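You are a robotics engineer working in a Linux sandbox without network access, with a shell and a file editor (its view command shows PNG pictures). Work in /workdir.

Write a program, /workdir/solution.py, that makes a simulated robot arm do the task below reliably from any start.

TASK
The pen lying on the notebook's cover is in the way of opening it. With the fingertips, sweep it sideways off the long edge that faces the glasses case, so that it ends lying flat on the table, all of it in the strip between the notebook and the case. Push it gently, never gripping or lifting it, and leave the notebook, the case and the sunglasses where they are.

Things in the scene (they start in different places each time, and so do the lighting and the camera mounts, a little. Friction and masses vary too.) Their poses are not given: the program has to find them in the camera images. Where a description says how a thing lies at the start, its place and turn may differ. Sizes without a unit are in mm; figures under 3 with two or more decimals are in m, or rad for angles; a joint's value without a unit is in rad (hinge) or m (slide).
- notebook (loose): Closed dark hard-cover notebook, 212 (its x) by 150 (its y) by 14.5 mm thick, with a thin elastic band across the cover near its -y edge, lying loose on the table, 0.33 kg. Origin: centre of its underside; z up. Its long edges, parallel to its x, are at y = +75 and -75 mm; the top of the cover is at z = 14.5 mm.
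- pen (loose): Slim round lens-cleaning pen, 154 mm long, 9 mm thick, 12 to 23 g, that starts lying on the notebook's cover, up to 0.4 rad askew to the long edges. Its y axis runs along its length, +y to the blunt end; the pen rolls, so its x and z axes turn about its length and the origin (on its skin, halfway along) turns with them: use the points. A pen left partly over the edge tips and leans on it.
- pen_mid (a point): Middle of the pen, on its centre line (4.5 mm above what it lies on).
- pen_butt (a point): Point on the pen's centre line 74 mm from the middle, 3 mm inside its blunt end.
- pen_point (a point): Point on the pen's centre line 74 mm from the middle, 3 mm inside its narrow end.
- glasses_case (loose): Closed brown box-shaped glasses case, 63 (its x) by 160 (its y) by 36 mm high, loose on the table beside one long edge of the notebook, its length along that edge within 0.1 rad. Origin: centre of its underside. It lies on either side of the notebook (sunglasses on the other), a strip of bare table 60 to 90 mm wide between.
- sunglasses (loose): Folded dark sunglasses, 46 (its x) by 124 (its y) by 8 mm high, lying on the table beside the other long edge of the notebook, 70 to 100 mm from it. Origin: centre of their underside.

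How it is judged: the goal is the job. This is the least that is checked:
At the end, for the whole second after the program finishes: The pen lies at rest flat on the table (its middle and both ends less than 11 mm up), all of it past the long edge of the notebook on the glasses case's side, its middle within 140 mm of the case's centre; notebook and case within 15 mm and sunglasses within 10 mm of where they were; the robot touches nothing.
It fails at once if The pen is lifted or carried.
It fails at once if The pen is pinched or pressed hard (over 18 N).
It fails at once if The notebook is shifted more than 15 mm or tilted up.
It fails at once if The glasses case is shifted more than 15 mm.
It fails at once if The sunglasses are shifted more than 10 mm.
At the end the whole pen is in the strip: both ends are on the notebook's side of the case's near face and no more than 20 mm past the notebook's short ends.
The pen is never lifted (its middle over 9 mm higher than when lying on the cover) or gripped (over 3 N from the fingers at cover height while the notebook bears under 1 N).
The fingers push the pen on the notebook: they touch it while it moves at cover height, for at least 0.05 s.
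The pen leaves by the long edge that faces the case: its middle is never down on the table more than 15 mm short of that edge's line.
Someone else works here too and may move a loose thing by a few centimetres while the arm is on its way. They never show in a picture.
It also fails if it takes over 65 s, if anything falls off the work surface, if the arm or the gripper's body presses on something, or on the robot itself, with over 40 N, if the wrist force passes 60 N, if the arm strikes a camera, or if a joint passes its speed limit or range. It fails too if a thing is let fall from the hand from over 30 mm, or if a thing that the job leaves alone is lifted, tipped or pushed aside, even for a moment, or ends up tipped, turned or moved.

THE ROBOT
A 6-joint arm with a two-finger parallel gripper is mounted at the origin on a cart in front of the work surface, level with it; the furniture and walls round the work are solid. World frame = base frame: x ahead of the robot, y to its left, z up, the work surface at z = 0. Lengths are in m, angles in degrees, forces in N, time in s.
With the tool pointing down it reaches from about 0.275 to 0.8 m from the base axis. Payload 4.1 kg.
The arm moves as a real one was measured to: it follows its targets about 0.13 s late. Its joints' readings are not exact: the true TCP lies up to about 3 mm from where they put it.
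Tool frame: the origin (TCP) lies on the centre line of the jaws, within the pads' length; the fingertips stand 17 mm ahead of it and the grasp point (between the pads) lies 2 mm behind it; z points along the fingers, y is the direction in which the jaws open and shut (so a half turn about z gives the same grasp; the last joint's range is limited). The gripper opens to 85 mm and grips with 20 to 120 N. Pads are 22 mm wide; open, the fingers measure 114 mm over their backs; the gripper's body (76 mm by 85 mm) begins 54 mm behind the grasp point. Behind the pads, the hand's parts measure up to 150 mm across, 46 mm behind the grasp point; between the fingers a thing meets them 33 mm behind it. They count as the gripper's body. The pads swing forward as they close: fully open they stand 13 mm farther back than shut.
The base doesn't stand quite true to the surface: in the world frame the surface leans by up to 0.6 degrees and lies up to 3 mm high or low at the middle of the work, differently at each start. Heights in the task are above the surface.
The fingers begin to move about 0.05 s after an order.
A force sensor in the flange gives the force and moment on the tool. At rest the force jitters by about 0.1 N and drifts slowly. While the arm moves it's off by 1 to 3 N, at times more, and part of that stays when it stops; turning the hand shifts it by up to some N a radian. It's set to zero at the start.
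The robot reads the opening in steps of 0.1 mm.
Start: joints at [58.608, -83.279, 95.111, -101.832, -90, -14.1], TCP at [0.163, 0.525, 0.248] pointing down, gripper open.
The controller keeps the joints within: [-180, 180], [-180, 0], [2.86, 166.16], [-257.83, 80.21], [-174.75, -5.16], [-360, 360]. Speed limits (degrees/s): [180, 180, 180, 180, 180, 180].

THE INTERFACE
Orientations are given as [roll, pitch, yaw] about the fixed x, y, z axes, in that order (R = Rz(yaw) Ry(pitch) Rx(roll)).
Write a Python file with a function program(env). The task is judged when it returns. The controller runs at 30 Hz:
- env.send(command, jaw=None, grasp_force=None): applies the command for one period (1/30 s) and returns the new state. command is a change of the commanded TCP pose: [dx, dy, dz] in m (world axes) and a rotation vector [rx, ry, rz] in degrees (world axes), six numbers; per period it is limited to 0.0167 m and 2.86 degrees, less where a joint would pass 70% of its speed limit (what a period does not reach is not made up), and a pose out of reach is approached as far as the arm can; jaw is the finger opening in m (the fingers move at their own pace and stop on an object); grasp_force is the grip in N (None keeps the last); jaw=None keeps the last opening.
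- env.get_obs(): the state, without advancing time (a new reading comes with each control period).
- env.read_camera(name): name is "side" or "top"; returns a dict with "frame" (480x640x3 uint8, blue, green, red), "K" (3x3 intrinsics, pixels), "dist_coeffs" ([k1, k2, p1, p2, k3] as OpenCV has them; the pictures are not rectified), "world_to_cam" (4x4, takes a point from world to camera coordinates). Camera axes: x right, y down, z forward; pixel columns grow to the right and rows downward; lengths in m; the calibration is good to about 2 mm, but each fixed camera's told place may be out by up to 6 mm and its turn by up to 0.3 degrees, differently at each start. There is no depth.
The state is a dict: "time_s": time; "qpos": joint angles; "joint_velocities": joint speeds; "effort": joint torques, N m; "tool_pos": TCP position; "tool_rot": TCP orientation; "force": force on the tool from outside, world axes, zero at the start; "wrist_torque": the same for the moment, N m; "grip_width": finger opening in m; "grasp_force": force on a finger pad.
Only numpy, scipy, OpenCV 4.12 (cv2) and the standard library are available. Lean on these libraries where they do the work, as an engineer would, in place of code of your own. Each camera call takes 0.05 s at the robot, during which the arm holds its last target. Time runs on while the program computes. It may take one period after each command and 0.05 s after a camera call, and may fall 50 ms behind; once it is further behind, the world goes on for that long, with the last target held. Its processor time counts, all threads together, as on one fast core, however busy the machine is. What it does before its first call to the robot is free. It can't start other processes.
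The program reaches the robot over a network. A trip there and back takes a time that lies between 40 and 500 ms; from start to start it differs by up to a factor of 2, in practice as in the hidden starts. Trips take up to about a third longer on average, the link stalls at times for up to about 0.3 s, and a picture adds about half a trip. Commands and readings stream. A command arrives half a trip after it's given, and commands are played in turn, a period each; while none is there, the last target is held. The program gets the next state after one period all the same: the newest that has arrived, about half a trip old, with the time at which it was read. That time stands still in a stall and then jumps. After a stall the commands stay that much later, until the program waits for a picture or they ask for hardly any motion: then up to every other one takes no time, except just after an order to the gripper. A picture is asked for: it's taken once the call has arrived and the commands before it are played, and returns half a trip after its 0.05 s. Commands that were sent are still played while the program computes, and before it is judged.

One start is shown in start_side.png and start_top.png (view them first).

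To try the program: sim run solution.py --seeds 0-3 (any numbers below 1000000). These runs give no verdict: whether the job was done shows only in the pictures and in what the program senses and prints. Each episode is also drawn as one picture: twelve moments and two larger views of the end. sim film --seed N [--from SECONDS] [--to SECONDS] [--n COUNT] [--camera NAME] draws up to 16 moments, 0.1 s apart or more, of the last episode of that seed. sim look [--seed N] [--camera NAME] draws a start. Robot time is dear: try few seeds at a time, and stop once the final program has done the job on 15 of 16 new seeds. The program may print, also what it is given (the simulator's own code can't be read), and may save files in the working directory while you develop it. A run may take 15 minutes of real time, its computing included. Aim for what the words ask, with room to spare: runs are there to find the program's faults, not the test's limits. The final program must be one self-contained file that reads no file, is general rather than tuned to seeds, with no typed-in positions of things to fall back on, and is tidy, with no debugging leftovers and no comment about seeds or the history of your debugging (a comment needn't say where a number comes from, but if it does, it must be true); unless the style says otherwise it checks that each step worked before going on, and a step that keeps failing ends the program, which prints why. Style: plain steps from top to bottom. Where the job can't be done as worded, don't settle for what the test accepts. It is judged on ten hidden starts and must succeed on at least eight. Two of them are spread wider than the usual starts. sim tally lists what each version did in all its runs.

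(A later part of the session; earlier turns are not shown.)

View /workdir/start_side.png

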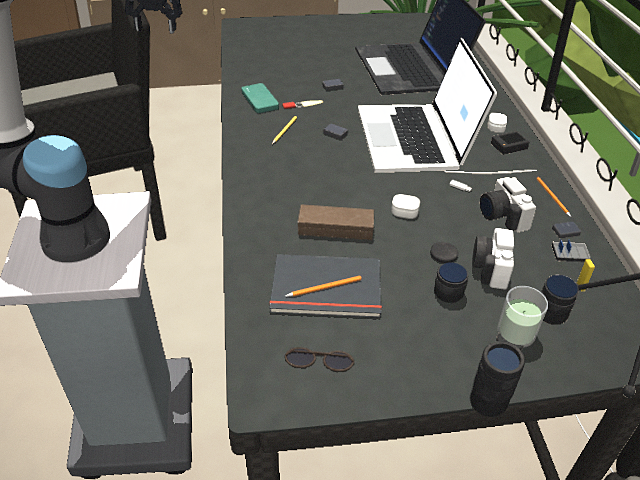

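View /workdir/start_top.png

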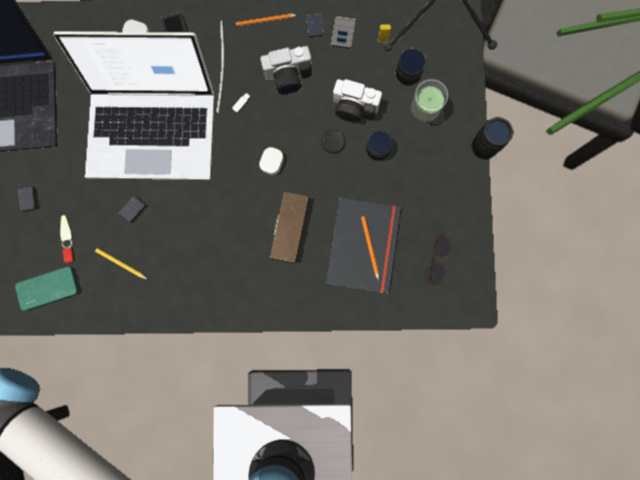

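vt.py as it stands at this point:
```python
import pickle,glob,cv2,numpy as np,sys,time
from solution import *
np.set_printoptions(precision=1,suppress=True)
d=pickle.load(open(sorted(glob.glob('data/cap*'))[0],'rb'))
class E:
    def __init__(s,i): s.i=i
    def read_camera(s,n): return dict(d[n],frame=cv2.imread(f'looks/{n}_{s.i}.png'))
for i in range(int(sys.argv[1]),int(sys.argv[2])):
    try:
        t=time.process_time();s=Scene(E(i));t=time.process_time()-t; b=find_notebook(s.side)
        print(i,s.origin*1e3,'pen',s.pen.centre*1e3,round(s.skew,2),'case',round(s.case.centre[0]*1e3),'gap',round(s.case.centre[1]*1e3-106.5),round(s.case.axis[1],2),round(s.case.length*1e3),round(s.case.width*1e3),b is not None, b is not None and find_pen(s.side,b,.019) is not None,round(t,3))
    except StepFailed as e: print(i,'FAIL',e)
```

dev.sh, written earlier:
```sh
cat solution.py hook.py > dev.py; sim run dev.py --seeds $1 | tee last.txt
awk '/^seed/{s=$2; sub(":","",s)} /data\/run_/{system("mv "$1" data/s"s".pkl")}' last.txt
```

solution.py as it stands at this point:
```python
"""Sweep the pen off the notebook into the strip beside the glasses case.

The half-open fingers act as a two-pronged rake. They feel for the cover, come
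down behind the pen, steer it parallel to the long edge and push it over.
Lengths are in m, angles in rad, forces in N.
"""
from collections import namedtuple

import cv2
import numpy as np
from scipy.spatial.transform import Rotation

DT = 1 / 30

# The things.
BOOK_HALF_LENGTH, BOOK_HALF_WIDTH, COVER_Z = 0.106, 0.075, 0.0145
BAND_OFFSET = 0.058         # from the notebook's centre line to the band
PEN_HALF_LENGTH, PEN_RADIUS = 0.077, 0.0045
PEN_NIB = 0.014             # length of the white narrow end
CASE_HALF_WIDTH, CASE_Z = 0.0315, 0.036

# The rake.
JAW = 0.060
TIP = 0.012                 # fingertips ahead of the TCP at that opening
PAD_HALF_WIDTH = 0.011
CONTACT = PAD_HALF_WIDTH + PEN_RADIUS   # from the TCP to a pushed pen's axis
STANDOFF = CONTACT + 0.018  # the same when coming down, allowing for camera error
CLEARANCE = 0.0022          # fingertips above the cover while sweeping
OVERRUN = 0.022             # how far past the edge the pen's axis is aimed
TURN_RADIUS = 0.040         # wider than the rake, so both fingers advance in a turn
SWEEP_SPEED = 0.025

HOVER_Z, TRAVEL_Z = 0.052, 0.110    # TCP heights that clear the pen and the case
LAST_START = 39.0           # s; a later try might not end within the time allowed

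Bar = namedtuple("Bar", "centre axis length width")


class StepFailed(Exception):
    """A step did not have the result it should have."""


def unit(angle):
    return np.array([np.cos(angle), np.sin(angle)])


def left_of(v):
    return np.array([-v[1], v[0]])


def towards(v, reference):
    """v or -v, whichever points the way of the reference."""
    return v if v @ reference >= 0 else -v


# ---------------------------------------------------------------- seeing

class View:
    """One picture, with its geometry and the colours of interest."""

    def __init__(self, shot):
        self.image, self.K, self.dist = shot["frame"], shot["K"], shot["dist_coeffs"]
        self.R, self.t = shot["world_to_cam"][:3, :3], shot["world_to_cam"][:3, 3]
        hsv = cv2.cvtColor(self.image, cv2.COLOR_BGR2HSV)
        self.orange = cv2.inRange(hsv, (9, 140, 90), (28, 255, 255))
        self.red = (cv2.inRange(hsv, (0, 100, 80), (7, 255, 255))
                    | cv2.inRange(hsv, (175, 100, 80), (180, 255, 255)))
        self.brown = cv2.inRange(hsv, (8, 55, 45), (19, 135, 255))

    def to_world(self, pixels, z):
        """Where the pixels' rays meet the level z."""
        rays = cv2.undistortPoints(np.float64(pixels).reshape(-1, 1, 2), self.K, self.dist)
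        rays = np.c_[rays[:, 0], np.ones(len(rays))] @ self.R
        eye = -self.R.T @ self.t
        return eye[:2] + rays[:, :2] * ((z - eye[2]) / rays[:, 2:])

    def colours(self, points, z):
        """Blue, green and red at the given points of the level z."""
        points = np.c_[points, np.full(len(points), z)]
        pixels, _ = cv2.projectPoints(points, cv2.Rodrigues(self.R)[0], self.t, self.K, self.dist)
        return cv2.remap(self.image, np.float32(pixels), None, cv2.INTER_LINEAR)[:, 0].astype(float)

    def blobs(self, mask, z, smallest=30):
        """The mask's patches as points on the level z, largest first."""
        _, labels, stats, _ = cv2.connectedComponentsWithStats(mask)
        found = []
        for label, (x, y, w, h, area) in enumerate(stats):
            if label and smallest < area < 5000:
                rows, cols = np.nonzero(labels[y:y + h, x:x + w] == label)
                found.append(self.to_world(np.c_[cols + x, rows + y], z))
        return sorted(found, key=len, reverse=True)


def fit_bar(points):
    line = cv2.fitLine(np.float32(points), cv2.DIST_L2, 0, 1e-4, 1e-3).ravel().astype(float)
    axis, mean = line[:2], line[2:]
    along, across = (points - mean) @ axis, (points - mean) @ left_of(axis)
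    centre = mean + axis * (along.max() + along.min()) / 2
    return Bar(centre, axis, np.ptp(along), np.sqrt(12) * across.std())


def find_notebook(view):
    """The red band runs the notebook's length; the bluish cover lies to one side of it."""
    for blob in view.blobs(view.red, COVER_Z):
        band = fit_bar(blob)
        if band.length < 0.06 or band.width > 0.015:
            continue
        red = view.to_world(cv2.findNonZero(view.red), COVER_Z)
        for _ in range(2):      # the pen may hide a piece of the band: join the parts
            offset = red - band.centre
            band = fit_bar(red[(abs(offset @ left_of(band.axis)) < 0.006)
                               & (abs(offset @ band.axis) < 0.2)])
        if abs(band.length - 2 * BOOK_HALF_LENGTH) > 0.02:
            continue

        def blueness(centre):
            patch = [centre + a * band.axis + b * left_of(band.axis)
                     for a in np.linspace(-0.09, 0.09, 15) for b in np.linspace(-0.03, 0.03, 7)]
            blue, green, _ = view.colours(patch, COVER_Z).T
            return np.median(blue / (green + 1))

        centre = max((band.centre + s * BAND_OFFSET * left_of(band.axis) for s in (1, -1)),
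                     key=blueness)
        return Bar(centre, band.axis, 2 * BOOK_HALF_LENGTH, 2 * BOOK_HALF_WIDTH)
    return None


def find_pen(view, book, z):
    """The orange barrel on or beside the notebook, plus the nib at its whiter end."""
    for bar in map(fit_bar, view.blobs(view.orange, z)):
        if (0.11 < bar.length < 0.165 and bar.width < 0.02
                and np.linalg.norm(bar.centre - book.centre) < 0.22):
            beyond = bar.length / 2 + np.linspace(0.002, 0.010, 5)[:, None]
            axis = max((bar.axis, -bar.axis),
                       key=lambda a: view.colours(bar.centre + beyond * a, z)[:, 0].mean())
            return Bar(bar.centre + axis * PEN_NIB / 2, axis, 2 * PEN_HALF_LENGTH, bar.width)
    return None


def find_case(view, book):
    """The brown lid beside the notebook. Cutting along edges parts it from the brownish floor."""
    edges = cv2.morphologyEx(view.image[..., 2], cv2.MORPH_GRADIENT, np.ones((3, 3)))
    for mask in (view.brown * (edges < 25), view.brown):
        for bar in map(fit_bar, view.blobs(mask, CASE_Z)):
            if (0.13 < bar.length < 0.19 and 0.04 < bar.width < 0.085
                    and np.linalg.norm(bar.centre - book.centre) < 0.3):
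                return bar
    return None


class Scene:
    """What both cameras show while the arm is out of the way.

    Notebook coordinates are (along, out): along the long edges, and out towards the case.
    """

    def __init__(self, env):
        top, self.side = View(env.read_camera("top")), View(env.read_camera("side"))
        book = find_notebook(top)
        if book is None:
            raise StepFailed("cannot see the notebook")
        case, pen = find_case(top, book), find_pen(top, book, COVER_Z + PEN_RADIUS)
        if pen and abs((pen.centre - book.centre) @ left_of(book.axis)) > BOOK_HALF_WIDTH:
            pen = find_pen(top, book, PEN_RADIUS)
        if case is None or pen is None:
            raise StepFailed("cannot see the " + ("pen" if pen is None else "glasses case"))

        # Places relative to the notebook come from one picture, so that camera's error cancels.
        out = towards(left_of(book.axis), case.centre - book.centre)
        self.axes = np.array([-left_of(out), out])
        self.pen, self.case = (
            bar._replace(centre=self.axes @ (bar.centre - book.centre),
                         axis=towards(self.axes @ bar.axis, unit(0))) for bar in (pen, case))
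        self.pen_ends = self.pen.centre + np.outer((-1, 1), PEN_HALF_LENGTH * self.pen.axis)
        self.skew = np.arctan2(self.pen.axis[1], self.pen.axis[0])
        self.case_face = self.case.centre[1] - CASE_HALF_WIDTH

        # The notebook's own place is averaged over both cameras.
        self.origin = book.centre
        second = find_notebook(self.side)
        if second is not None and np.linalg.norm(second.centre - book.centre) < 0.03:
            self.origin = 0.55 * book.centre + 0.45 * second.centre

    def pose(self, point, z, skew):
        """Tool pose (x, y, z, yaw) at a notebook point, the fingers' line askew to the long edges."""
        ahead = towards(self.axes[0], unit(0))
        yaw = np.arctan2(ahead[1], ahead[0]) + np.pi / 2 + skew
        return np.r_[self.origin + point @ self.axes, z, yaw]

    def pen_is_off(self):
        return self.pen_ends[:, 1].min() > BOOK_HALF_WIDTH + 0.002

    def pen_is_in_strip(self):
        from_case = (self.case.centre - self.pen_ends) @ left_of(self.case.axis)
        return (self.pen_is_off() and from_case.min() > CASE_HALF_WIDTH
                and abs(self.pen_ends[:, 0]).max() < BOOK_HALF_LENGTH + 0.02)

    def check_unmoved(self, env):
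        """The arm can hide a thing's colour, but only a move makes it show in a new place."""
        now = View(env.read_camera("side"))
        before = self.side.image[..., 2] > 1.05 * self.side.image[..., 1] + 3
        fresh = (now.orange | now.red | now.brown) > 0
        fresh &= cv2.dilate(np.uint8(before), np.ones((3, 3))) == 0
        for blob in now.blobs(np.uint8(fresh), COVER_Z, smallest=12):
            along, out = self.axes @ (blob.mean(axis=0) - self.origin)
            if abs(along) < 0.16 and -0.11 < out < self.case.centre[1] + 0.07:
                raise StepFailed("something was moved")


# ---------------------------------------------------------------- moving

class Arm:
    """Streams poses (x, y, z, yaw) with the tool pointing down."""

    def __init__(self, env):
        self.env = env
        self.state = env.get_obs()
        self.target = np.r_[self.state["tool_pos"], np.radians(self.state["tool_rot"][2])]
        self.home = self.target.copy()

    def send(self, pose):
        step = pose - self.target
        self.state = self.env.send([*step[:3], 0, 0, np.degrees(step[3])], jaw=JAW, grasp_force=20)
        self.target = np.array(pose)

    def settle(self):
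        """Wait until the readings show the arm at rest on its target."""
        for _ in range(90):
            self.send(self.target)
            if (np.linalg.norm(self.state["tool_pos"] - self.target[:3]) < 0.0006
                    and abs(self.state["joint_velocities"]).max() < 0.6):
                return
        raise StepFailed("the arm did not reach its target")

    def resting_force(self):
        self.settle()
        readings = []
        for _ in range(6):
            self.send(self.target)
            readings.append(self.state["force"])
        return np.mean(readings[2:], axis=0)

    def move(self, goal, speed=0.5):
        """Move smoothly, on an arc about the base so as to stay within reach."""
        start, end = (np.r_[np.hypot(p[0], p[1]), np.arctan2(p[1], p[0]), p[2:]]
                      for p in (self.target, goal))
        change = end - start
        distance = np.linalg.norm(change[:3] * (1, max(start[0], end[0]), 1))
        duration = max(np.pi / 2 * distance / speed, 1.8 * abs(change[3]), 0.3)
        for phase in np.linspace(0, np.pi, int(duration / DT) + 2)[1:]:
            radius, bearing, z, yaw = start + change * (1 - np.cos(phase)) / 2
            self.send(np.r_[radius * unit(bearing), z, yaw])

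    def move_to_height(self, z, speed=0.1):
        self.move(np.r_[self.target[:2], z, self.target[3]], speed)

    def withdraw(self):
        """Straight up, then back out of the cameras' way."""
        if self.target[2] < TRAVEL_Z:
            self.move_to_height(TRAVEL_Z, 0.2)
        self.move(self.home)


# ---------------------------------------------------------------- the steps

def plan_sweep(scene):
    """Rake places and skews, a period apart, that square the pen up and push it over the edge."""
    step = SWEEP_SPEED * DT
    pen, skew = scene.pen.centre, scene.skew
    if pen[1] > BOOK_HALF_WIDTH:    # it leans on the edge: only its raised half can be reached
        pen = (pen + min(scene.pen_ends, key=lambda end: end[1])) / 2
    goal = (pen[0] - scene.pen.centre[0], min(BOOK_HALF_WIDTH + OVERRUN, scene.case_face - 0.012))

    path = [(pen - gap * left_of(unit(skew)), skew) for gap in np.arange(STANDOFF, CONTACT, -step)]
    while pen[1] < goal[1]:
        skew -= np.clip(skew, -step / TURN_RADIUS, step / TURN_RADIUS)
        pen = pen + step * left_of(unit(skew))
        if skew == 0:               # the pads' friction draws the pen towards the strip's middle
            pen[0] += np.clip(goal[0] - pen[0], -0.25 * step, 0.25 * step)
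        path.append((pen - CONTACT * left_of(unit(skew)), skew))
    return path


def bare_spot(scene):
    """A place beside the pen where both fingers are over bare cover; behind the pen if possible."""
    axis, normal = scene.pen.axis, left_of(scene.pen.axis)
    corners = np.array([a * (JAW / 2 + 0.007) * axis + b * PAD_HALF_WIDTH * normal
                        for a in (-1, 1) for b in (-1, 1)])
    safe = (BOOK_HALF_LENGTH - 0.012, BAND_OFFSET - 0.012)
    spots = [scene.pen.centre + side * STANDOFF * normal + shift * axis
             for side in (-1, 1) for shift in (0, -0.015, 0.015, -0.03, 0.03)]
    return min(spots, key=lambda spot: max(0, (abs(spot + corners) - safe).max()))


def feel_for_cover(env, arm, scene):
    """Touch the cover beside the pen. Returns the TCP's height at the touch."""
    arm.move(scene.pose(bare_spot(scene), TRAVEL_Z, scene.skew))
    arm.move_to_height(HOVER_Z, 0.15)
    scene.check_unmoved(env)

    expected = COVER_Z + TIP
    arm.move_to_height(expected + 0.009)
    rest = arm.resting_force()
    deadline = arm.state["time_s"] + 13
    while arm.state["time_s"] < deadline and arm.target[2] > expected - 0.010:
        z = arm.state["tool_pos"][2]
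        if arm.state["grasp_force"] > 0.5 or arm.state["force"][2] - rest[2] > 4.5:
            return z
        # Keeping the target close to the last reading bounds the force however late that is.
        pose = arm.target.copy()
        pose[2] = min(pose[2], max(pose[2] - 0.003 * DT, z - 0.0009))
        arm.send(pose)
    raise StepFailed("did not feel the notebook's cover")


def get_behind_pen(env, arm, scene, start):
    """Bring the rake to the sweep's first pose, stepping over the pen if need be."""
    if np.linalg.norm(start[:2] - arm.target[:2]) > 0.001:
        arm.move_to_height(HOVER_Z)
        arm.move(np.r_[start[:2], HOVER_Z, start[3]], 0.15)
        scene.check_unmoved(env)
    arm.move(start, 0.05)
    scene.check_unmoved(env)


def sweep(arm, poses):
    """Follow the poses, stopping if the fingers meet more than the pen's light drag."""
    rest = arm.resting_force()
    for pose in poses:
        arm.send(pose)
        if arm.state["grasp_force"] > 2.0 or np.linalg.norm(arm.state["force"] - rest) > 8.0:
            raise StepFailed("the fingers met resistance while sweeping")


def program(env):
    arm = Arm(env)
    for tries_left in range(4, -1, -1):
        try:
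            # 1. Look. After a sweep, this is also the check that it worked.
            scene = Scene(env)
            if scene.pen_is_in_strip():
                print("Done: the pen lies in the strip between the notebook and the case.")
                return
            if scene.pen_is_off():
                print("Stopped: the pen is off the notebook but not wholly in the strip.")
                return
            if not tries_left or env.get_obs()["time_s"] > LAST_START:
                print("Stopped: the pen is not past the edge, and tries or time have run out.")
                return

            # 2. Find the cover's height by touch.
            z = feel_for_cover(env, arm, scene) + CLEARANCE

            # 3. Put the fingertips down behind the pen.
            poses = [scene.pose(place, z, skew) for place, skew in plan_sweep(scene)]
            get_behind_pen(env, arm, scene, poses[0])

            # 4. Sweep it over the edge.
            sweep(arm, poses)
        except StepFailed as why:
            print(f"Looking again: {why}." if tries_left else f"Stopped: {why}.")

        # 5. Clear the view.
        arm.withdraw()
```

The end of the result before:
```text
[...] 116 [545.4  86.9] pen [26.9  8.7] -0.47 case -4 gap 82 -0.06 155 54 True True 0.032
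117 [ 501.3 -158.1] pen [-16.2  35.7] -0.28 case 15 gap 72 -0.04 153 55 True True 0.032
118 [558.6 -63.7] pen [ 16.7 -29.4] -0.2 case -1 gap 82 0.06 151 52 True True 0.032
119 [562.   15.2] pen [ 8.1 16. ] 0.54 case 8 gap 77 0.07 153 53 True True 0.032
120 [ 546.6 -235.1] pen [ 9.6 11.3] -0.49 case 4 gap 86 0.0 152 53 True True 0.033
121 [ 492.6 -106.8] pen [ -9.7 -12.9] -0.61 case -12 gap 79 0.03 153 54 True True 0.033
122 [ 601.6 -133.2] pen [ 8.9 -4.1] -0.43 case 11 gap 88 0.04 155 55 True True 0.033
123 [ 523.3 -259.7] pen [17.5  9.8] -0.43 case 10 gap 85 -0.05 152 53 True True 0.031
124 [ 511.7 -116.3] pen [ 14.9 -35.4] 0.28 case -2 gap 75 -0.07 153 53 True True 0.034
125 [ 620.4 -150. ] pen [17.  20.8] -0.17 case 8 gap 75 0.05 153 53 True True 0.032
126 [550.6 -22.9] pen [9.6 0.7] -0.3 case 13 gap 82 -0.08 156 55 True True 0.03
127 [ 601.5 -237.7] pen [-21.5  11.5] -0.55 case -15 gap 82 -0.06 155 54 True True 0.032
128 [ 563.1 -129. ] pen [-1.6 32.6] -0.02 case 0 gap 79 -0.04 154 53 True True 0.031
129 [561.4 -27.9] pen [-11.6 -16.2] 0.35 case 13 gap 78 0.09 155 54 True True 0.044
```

```bash
cd /workdir; cp hook.py hook0.py; cat >> hook.py <<'E'
_n=[0,0]; _cu=Scene.check_unmoved; _ps=plan_sweep
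def _c(s,env):
    _cu(s,env); _n[0]+=1
    if _n[0]==1: raise StepFailed('forced')
Scene.check_unmoved=_c
def plan_sweep(sc):
    _n[1]+=1
    if _n[1]>1: return _ps(sc)
    n=left_of(sc.pen.axis)
    return [(sc.pen.centre+d*n,sc.skew) for d in np.arange(-STANDOFF,(0.082-sc.pen.centre[1])/n[1]-CONTACT,SWEEP_SPEED*DT)]
E
bash dev.sh 32,2; cp hook.py hook_fault.py; cp hook0.py hook.py
```

```text
seed 32: ran (29.72 s)
  peaks (forces smoothed over 0.04 s; joint_speed as a share of its limit): {'wrist_N': 9.44, 'joint_speed': 0.44}
  printed:
    t 0.725 book [531, -52] -0.16 pen [24, -10] 0.55 case [-3, 180] face 149
    Looking again: forced.
    t 7.9833 book [531, -52] -0.16 pen [24, -10] 0.55 case [-3, 180] face 149
    touch 27.8
    sweep pad max 0.03 dF 2.1
    t 28.3 book [532, -52] -0.16 pen [-54, 116] 0.42 case [-3, 180] face 149
    Done: the pen lies in the strip between the notebook and the case.
    data/run_499016.pkl
seed 2: ran (33.57 s)
  peaks (forces smoothed over 0.04 s; joint_speed as a share of its limit): {'wrist_N': 10.4, 'joint_speed': 0.36}
  printed:
    t 0.7583 book [536, -140] 2.976 pen [8, -5] 0.39 case [2, 185] face 153
    Looking again: forced.
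    t 9.0417 book [536, -140] 2.976 pen [8, -5] 0.39 case [2, 185] face 153
    touch 25.4
    sweep pad max 0.06 dF 2.4
    t 32.15 book [536, -140] 2.976 pen [-44, 125] 0.31 case [2, 185] face 153
    Done: the pen lies in the strip between the notebook and the case.
    data/run_304777.pkl
seed 2 drawn, picture: /workdir/pics/film_17_2.png
seed 32 drawn, picture: /workdir/pics/film_17_32.png
2 run
```

```bash
cd /workdir; sed 's/0.082-/0.073-/' hook_fault.py > hook.py; bash dev.sh 32,17; cp hook0.py hook.py
```

```text
seed 32: ran (29.27 s)
  peaks (forces smoothed over 0.04 s; joint_speed as a share of its limit): {'wrist_N': 9.44, 'joint_speed': 0.43}
  printed:
    t 0.725 book [531, -52] -0.16 pen [24, -10] 0.55 case [-3, 180] face 149
    Looking again: forced.
    t 7.9833 book [531, -52] -0.16 pen [24, -10] 0.55 case [-3, 180] face 149
    touch 27.8
    sweep pad max 0.03 dF 2.1
    t 27.85 book [532, -52] -0.16 pen [-54, 116] 0.42 case [-3, 180] face 149
    Done: the pen lies in the strip between the notebook and the case.
    data/run_499016.pkl
seed 17: ran (50.26 s, 0.05 s of it while the program computed)
  peaks (forces smoothed over 0.04 s; joint_speed as a share of its limit): {'wrist_N': 9.3, 'joint_speed': 0.54}
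  printed:
    t 0.7667 book [572, -112] 0.091 pen [30, 3] 0.88 case [7, 177] face 146
    Looking again: forced.
    t 8.9 book [572, -112] 0.092 pen [31, 3] 0.88 case [9, 177] face 146
    touch 27.6
    sweep pad max 0.05 dF 2.1
    t 30.575 book [572, -112] 0.09 pen [-72, 92] 0.79 case [7, 177] face 146
    touch 27.6
    sweep pad max 0.01 dF 2.9
    t 48.7667 book [573, -112] 0.089 pen [-83, 102] 0.58 case [6, 177] face 146
    Stopped: the pen is not past the edge, and tries or time have run out.
    data/run_764457.pkl
seed 17 drawn, picture: /workdir/pics/film_19_17.png
seed 32 drawn, picture: /workdir/pics/film_19_32.png
2 run
```

View /workdir/pics/film_19_17.png

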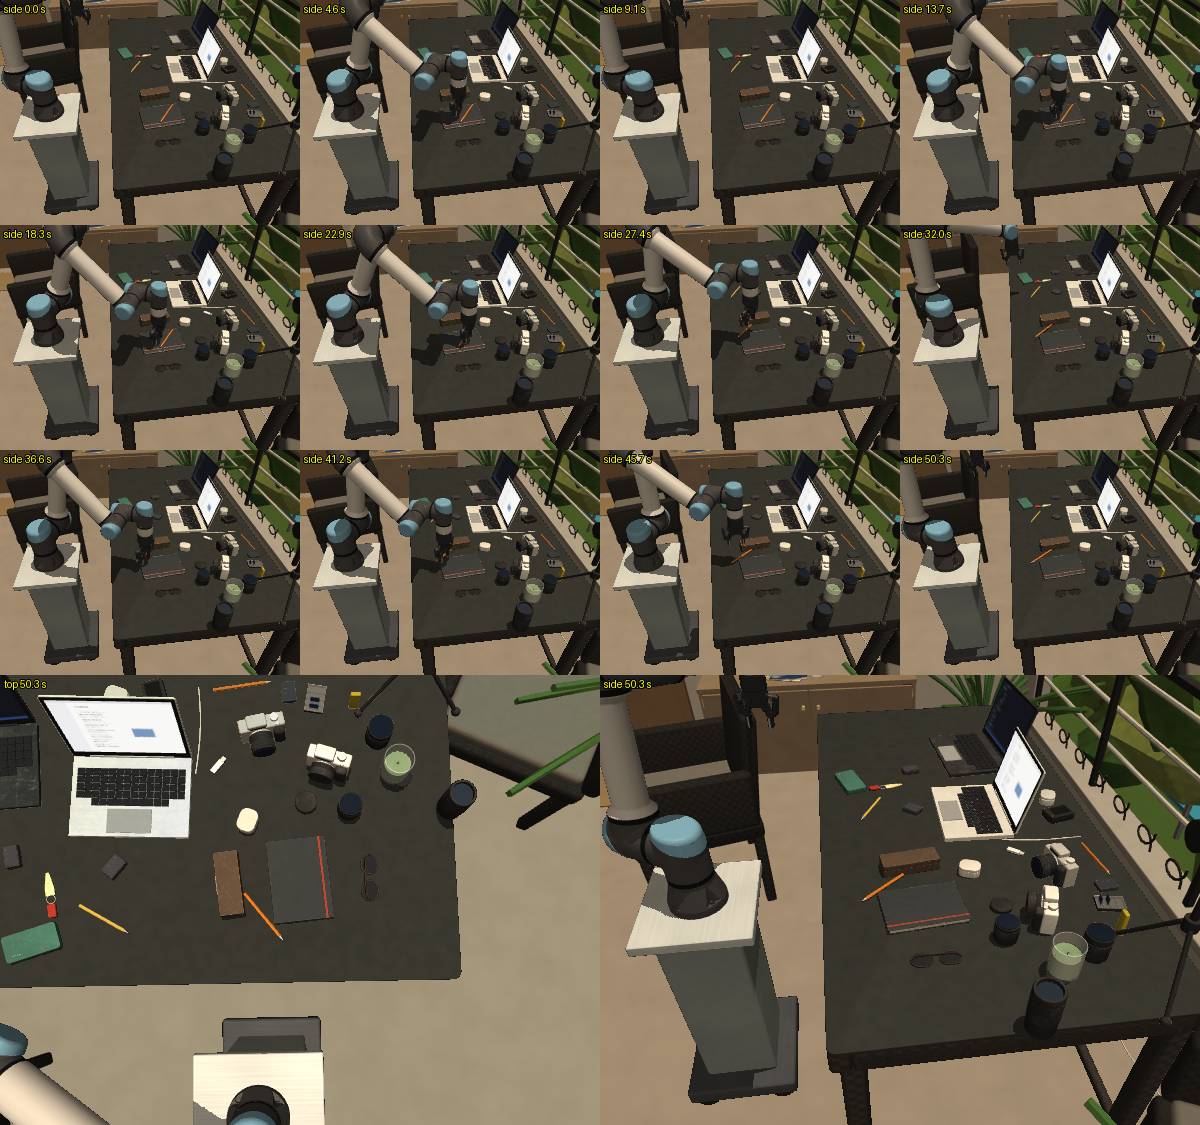

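```bash
cd /workdir; python3 - <<'E'
s=open('solution.py').read()
def rep(a,b):
    global s
    assert s.count(a)==1,a
    s=s.replace(a,b)
rep('''    if pen[1] > BOOK_HALF_WIDTH:    # it leans on the edge: only its raised half can be reached
        pen = (pen + min(scene.pen_ends, key=lambda end: end[1])) / 2
    goal = (pen[0] - scene.pen.centre[0], min(BOOK_HALF_WIDTH + OVERRUN, scene.case_face - 0.012))
''','''    goal = [0.0, min(BOOK_HALF_WIDTH + OVERRUN, scene.case_face - 0.012)]
    if pen[1] > BOOK_HALF_WIDTH - 0.005:
        # It hangs over the edge: one finger pushes its inner end straight out.
        end = min(scene.pen_ends, key=lambda point: point[1])
        goal[0] = end[0] + np.sign(pen[0] - end[0]) * (JAW / 2 + 0.02)
        pen, skew = np.array([goal[0], end[1]]), 0.0
''')
rep('''        pen = pen + step * left_of(unit(skew))
        if skew == 0:               # the pads' friction draws the pen towards the strip's middle
            pen[0] += np.clip(goal[0] - pen[0], -0.25 * step, 0.25 * step)
''','''        # The pads' friction also draws the pen lengthwise, towards the strip's middle.
        draw = np.clip(goal[0] - pen[0], -0.3 * step, 0.3 * step)
        pen = pen + step * left_of(unit(skew)) + draw * unit(skew)
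''')
rep("LAST_START = 39.0","LAST_START = 38.0")
open('solution.py','w').write(s)
E
sed 's/0.082-/0.066-/; s/_n\[0\]==1/False/' hook_fault.py > hook.py; bash dev.sh 32,9; cp hook0.py hook.py
```

```text
seed 32: ran (40.7 s, 0.05 s of it while the program computed)
  peaks (forces smoothed over 0.04 s; joint_speed as a share of its limit): {'wrist_N': 9.85, 'joint_speed': 0.44}
  printed:
    t 0.725 book [531, -52] -0.16 pen [24, -10] 0.55 case [-3, 180] face 149
    touch 27.8
    sweep pad max 0.03 dF 2.4
    t 20.2083 book [531, -52] -0.16 pen [-26, 72] 0.55 case [-3, 180] face 149
    touch 27.6
    sweep pad max 0.02 dF 1.5
    t 39.2417 book [531, -52] -0.162 pen [-25, 92] 0.0 case [-4, 180] face 149
    Done: the pen lies in the strip between the notebook and the case.
    data/run_499016.pkl
seed 9: ran (50.44 s)
  peaks (forces smoothed over 0.04 s; joint_speed as a share of its limit): {'wrist_N': 12.46, 'joint_speed': 0.54}
  printed:
    t 1.0667 book [515, -122] -2.555 pen [26, -2] 0.69 case [15, 181] face 150
    touch 25.7
    sweep pad max 0.07 dF 2.0
    t 26.2917 book [515, -122] -2.555 pen [-30, 67] 0.69 case [15, 181] face 150
    touch 25.6
    sweep pad max 0.05 dF 2.6
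    t 48.8917 book [516, -122] -2.553 pen [-50, 124] 0.3 case [16, 181] face 150
    Done: the pen lies in the strip between the notebook and the case.
    data/run_338269.pkl
seed 9 drawn, picture: /workdir/pics/film_21_9.png
seed 32 drawn, picture: /workdir/pics/film_21_32.png
2 run
```

```bash
cd /workdir; python3 - <<'E'
s=open('solution.py').read()
def rep(a,b):
    global s
    assert s.count(a)==1,a
    s=s.replace(a,b)
rep('''    if pen[1] > BOOK_HALF_WIDTH - 0.005:
        # It hangs over the edge: one finger pushes its inner end straight out.
''','''    if pen[1] + TURN_RADIUS * abs(np.sin(skew)) > BOOK_HALF_WIDTH - 0.005:
        # No room to steer before it tips: one finger pushes its inner end straight out.
''')
rep('''                print("Done: the pen lies in the strip between the notebook and the case.")
''','''                along, out = 1000 * (scene.pen.centre - (0, BOOK_HALF_WIDTH))
                print(f"Done: the pen lies in the strip, {out:.0f} mm past the notebook's edge "
                      f"and {abs(along):.0f} mm along from its middle.")
''')
open('solution.py','w').write(s)
E
sed 's/0.082-/0.058-/; s/_n\[0\]==1/False/' hook_fault.py > hook.py; bash dev.sh 9; cp hook0.py hook.py
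```

```text
seed 9: ran (53.28 s, 0.05 s of it while the program computed)
  peaks (forces smoothed over 0.04 s; joint_speed as a share of its limit): {'wrist_N': 12.46, 'joint_speed': 0.54}
  printed:
    t 1.0667 book [515, -122] -2.555 pen [26, -2] 0.69 case [15, 181] face 150
    touch 25.7
    sweep pad max 0.06 dF 2.0
    t 25.9083 book [515, -122] -2.555 pen [-23, 59] 0.68 case [15, 181] face 150
    touch 25.6
    sweep pad max 0.05 dF 3.0
    t 51.7333 book [515, -122] -2.553 pen [-14, 93] -0.0 case [15, 181] face 150
    Done: the pen lies in the strip, 18 mm past the notebook's edge and 14 mm along from its middle.
    data/run_338269.pkl
seed 9 drawn, picture: /workdir/pics/film_22_9.png
1 run
```

```bash
cd /workdir; sim run solution.py --seeds 500-507
```

```text
seed 500: ran (27.39 s)
  peaks (forces smoothed over 0.04 s; joint_speed as a share of its limit): {'wrist_N': 10.54, 'joint_speed': 0.33}
  printed:
    Done: the pen lies in the strip, 19 mm past the notebook's edge and 0 mm along from its middle.
seed 501: ran (21.94 s)
  peaks (forces smoothed over 0.04 s; joint_speed as a share of its limit): {'wrist_N': 16.37, 'joint_speed': 0.43}
  printed:
    Done: the pen lies in the strip, 20 mm past the notebook's edge and 1 mm along from its middle.
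seed 502: ran (26.17 s)
  peaks (forces smoothed over 0.04 s; joint_speed as a share of its limit): {'wrist_N': 12.15, 'joint_speed': 0.44}
  printed:
    Done: the pen lies in the strip, 17 mm past the notebook's edge and 1 mm along from its middle.
seed 503: ran (23.57 s)
  peaks (forces smoothed over 0.04 s; joint_speed as a share of its limit): {'wrist_N': 9.98, 'joint_speed': 0.27}
  printed:
    Done: the pen lies in the strip, 19 mm past the notebook's edge and 2 mm along from its middle.
seed 504: ran (24.12 s)
  peaks (forces smoothed over 0.04 s; joint_speed as a share of its limit): {'wrist_N': 11.43, 'joint_speed': 0.34}
  printed:
    Done: the pen lies in the strip, 17 mm past the notebook's edge and 2 mm along from its middle.
seed 505: ran (26.42 s)
  peaks (forces smoothed over 0.04 s; joint_speed as a share of its limit): {'wrist_N': 12.67, 'joint_speed': 0.43}
  printed:
    Done: the pen lies in the strip, 18 mm past the notebook's edge and 4 mm along from its middle.
seed 506: ran (20.77 s)
  peaks (forces smoothed over 0.04 s; joint_speed as a share of its limit): {'wrist_N': 14.09, 'joint_speed': 0.41}
  printed:
    Done: the pen lies in the strip, 19 mm past the notebook's edge and 0 mm along from its middle.
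seed 507: ran (25.02 s)
  peaks (forces smoothed over 0.04 s; joint_speed as a share of its limit): {'wrist_N': 11.84, 'joint_speed': 0.46}
  printed:
    Done: the pen lies in the strip, 19 mm past the notebook's edge and 1 mm along from its middle.
seed 500 drawn, picture: /workdir/pics/film_30_500.png
seed 501 drawn, picture: /workdir/pics/film_30_501.png
seed 502 drawn, picture: /workdir/pics/film_30_502.png
seed 503 drawn, picture: /workdir/pics/film_30_503.png
seed 504 drawn, picture: /workdir/pics/film_30_504.png
seed 505 drawn, picture: /workdir/pics/film_30_505.png
seed 506 drawn, picture: /workdir/pics/film_30_506.png
seed 507 drawn, picture: /workdir/pics/film_30_507.png
8 run
```

```bash
cd /workdir; sim run solution.py --seeds 508-515 | grep -v drawn; sim tally; python3 -c "
import cv2,glob,numpy as np
ims=[]
for s in range(500,516):
    im=cv2.imread(glob.glob(f'pics/film_*_{s}.png')[0])[790:1000,110:480]; im=cv2.convertScaleAbs(cv2.resize(im,None,fx=1.3,fy=1.3),alpha=1.6); cv2.putText(im,str(s),(5,260),0,.6,(0,255,255),2); ims.append(im)
cv2.imwrite('z.png',np.vstack([np.hstack(ims[i:i+4]) for i in range(0,16,4)]))"
```

View /workdir/z.png

```text
seed 508: ran (29.07 s)
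  peaks (forces smoothed over 0.04 s; joint_speed as a share of its limit): {'wrist_N': 11.06, 'joint_speed': 0.29}
  printed:
    Done: the pen lies in the strip, 17 mm past the notebook's edge and 0 mm along from its middle.
seed 509: ran (21.73 s)
  peaks (forces smoothed over 0.04 s; joint_speed as a share of its limit): {'wrist_N': 14.52, 'joint_speed': 0.42}
  printed:
    Done: the pen lies in the strip, 19 mm past the notebook's edge and 5 mm along from its middle.
seed 510: ran (24.47 s)
  peaks (forces smoothed over 0.04 s; joint_speed as a share of its limit): {'wrist_N': 11.39, 'joint_speed': 0.29}
  printed:
    Done: the pen lies in the strip, 18 mm past the notebook's edge and 1 mm along from its middle.
seed 511: ran (24.07 s)
  peaks (forces smoothed over 0.04 s; joint_speed as a share of its limit): {'wrist_N': 15.38, 'joint_speed': 0.43}
  printed:
    Done: the pen lies in the strip, 19 mm past the notebook's edge and 3 mm along from its middle.
seed 512: ran (24.89 s)
  peaks (forces smoothed over 0.04 s; joint_speed as a share of its limit): {'wrist_N': 13.01, 'joint_speed': 0.49}
  printed:
    Done: the pen lies in the strip, 17 mm past the notebook's edge and 4 mm along from its middle.
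seed 513: ran (19.94 s)
  peaks (forces smoothed over 0.04 s; joint_speed as a share of its limit): {'wrist_N': 11.0, 'joint_speed': 0.4}
  printed:
    Done: the pen lies in the strip, 19 mm past the notebook's edge and 5 mm along from its middle.
seed 514: ran (19.76 s)
  peaks (forces smoothed over 0.04 s; joint_speed as a share of its limit): {'wrist_N': 10.53, 'joint_speed': 0.29}
  printed:
    Done: the pen lies in the strip, 19 mm past the notebook's edge and 1 mm along from its middle.
seed 515: ran (30.26 s)
  peaks (forces smoothed over 0.04 s; joint_speed as a share of its limit): {'wrist_N': 14.05, 'joint_speed': 0.39}
  printed:
    Done: the pen lies in the strip, 17 mm past the notebook's edge and 1 mm along from its middle.
8 run
version 1, cap.py: 3 runs, on seeds 0-2; peak wrist force 0 N, highest fall 0 mm, largest shift of a thing to be left alone 0 mm
version 2, dev.py: 2 runs, on seeds 0-1; peak wrist force 17 N, highest fall 2 mm, largest shift of a thing to be left alone 0 mm
version 3, dev.py: 10 runs, on seeds 2-5,8-9,12,17,20,22; peak wrist force 16 N, highest fall 3 mm, largest shift of a thing to be left alone 0 mm
version 4, dev.py: 2 runs, on seeds 2,32; peak wrist force 10 N, highest fall 2 mm, largest shift of a thing to be left alone 0 mm
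version 5, dev.py: 2 runs, on seeds 17,32; peak wrist force 9 N, highest fall 2 mm, largest shift of a thing to be left alone 0 mm
version 6, dev.py: 2 runs, on seeds 9,32; peak wrist force 12 N, highest fall 2 mm, largest shift of a thing to be left alone 0 mm
version 7, dev.py: 1 runs, on seeds 9; peak wrist force 12 N, highest fall 3 mm, largest shift of a thing to be left alone 0 mm
version 8, solution.py as it stands: 16 runs, on seeds 500-515; peak wrist force 16 N, highest fall 3 mm, largest shift of a thing to be left alone 0 mm
```

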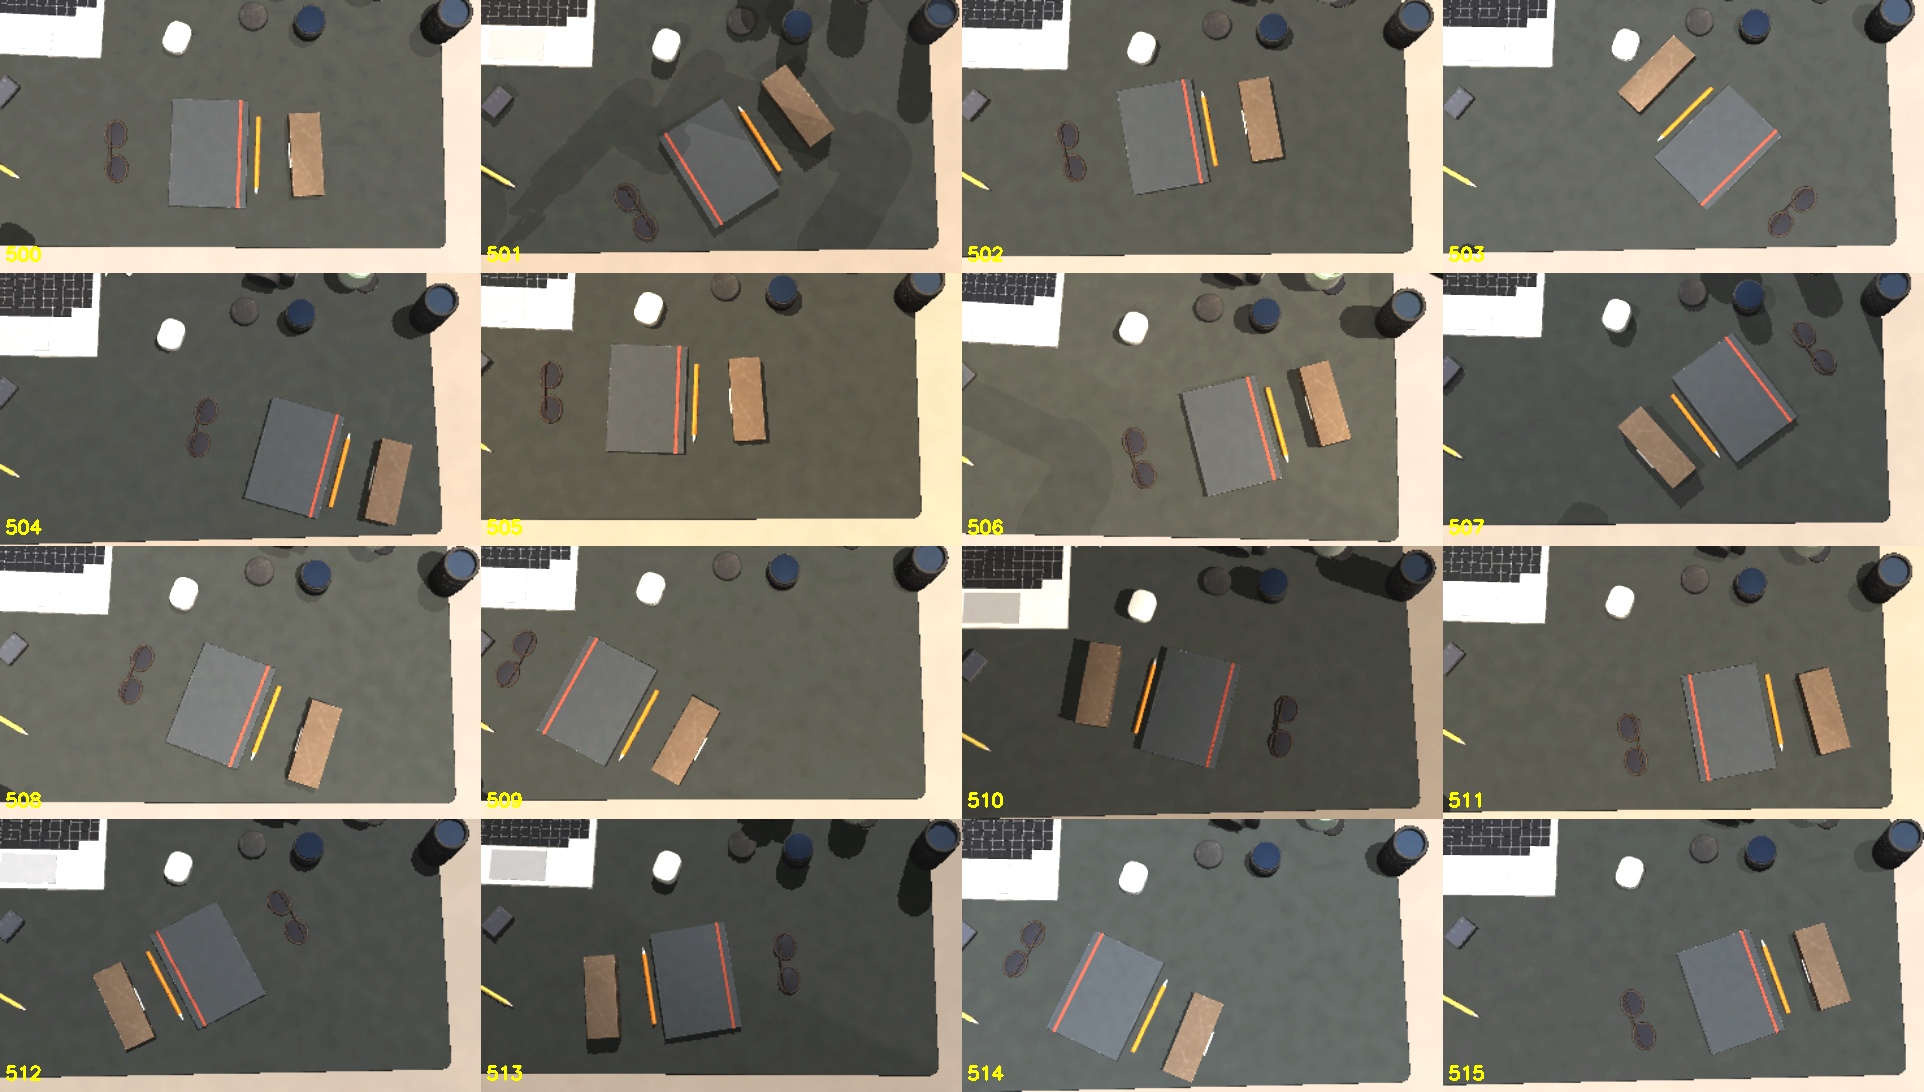

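```bash
cd /workdir; grep -nE "seed|pickle|open\(|imwrite|^import|^from" solution.py; sed -n '/the steps/,$p' solution.py; sim tally | tail -1
```

```text
7:from collections import namedtuple
9:import cv2
10:import numpy as np
11:from scipy.spatial.transform import Rotation
# ---------------------------------------------------------------- the steps

def plan_sweep(scene):
    """Rake places and skews, a period apart, that square the pen up and push it over the edge."""
    step = SWEEP_SPEED * DT
    pen, skew = scene.pen.centre, scene.skew
    goal = [0.0, min(BOOK_HALF_WIDTH + OVERRUN, scene.case_face - 0.012)]
    if pen[1] + TURN_RADIUS * abs(np.sin(skew)) > BOOK_HALF_WIDTH - 0.005:
        # No room to steer before it tips: one finger pushes its inner end straight out.
        end = min(scene.pen_ends, key=lambda point: point[1])
        goal[0] = end[0] + np.sign(pen[0] - end[0]) * (JAW / 2 + 0.02)
        pen, skew = np.array([goal[0], end[1]]), 0.0

    path = [(pen - gap * left_of(unit(skew)), skew) for gap in np.arange(STANDOFF, CONTACT, -step)]
    while pen[1] < goal[1]:
        skew -= np.clip(skew, -step / TURN_RADIUS, step / TURN_RADIUS)
        # The pads' friction also draws the pen lengthwise, towards the strip's middle.
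        draw = np.clip(goal[0] - pen[0], -0.3 * step, 0.3 * step)
        pen = pen + step * left_of(unit(skew)) + draw * unit(skew)
        path.append((pen - CONTACT * left_of(unit(skew)), skew))
    return path


def bare_spot(scene):
    """A place beside the pen where both fingers are over bare cover; behind the pen if possible."""
    axis, normal = scene.pen.axis, left_of(scene.pen.axis)
    corners = np.array([a * (JAW / 2 + 0.007) * axis + b * PAD_HALF_WIDTH * normal
                        for a in (-1, 1) for b in (-1, 1)])
    safe = (BOOK_HALF_LENGTH - 0.012, BAND_OFFSET - 0.012)
    spots = [scene.pen.centre + side * STANDOFF * normal + shift * axis
             for side in (-1, 1) for shift in (0, -0.015, 0.015, -0.03, 0.03)]
    return min(spots, key=lambda spot: max(0, (abs(spot + corners) - safe).max()))


def feel_for_cover(env, arm, scene):
    """Touch the cover beside the pen. Returns the TCP's height at the touch."""
    arm.move(scene.pose(bare_spot(scene), TRAVEL_Z, scene.skew))
    arm.move_to_height(HOVER_Z, 0.15)
    scene.check_unmoved(env)

    expected = COVER_Z + TIP
    arm.move_to_height(expected + 0.009)
    rest = arm.resting_force()
    deadline = arm.state["time_s"] + 13
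    while arm.state["time_s"] < deadline and arm.target[2] > expected - 0.010:
        z = arm.state["tool_pos"][2]
        if arm.state["grasp_force"] > 0.5 or arm.state["force"][2] - rest[2] > 4.5:
            return z
        # Keeping the target close to the last reading bounds the force however late that is.
        pose = arm.target.copy()
        pose[2] = min(pose[2], max(pose[2] - 0.003 * DT, z - 0.0009))
        arm.send(pose)
    raise StepFailed("did not feel the notebook's cover")


def get_behind_pen(env, arm, scene, start):
    """Bring the rake to the sweep's first pose, stepping over the pen if need be."""
    if np.linalg.norm(start[:2] - arm.target[:2]) > 0.001:
        arm.move_to_height(HOVER_Z)
        arm.move(np.r_[start[:2], HOVER_Z, start[3]], 0.15)
        scene.check_unmoved(env)
    arm.move(start, 0.05)
    scene.check_unmoved(env)


def sweep(arm, poses):
    """Follow the poses, stopping if the fingers meet more than the pen's light drag."""
    rest = arm.resting_force()
    for pose in poses:
        arm.send(pose)
        if arm.state["grasp_force"] > 2.0 or np.linalg.norm(arm.state["force"] - rest) > 8.0:
            raise StepFailed("the fingers met resistance while sweeping")


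def program(env):
    arm = Arm(env)
    for tries_left in range(4, -1, -1):
        try:
            # 1. Look. After a sweep, this is also the check that it worked.
            scene = Scene(env)
            if scene.pen_is_in_strip():
                along, out = 1000 * (scene.pen.centre - (0, BOOK_HALF_WIDTH))
                print(f"Done: the pen lies in the strip, {out:.0f} mm past the notebook's edge "
                      f"and {abs(along):.0f} mm along from its middle.")
                return
            if scene.pen_is_off():
                print("Stopped: the pen is off the notebook but not wholly in the strip.")
                return
            if not tries_left or env.get_obs()["time_s"] > LAST_START:
                print("Stopped: the pen is not past the edge, and tries or time have run out.")
                return

            # 2. Find the cover's height by touch.
            z = feel_for_cover(env, arm, scene) + CLEARANCE

            # 3. Put the fingertips down behind the pen.
            poses = [scene.pose(place, z, skew) for place, skew in plan_sweep(scene)]
            get_behind_pen(env, arm, scene, poses[0])

            # 4. Sweep it over the edge.
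            sweep(arm, poses)
        except StepFailed as why:
            print(f"Looking again: {why}." if tries_left else f"Stopped: {why}.")

        # 5. Clear the view.
        arm.withdraw()
version 8, solution.py as it stands: 16 runs, on seeds 500-515; peak wrist force 16 N, highest fall 3 mm, largest shift of a thing to be left alone 0 mm
```

```bash
cd /workdir; grep -c Rotation solution.py; sed -i '/^from scipy.spatial.transform import Rotation$/d' solution.py; grep -c Rotation solution.py; python3 vt.py 0 2
```

```text
1
0
0 [ 503.9 -263. ] pen [12.  11.9] -0.13 case -10 gap 89 -0.1 155 55 True True 0.053
1 [529.3  41.6] pen [ -3.6 -30.3] 0.12 case 2 gap 73 0.0 155 53 True True 0.036
```

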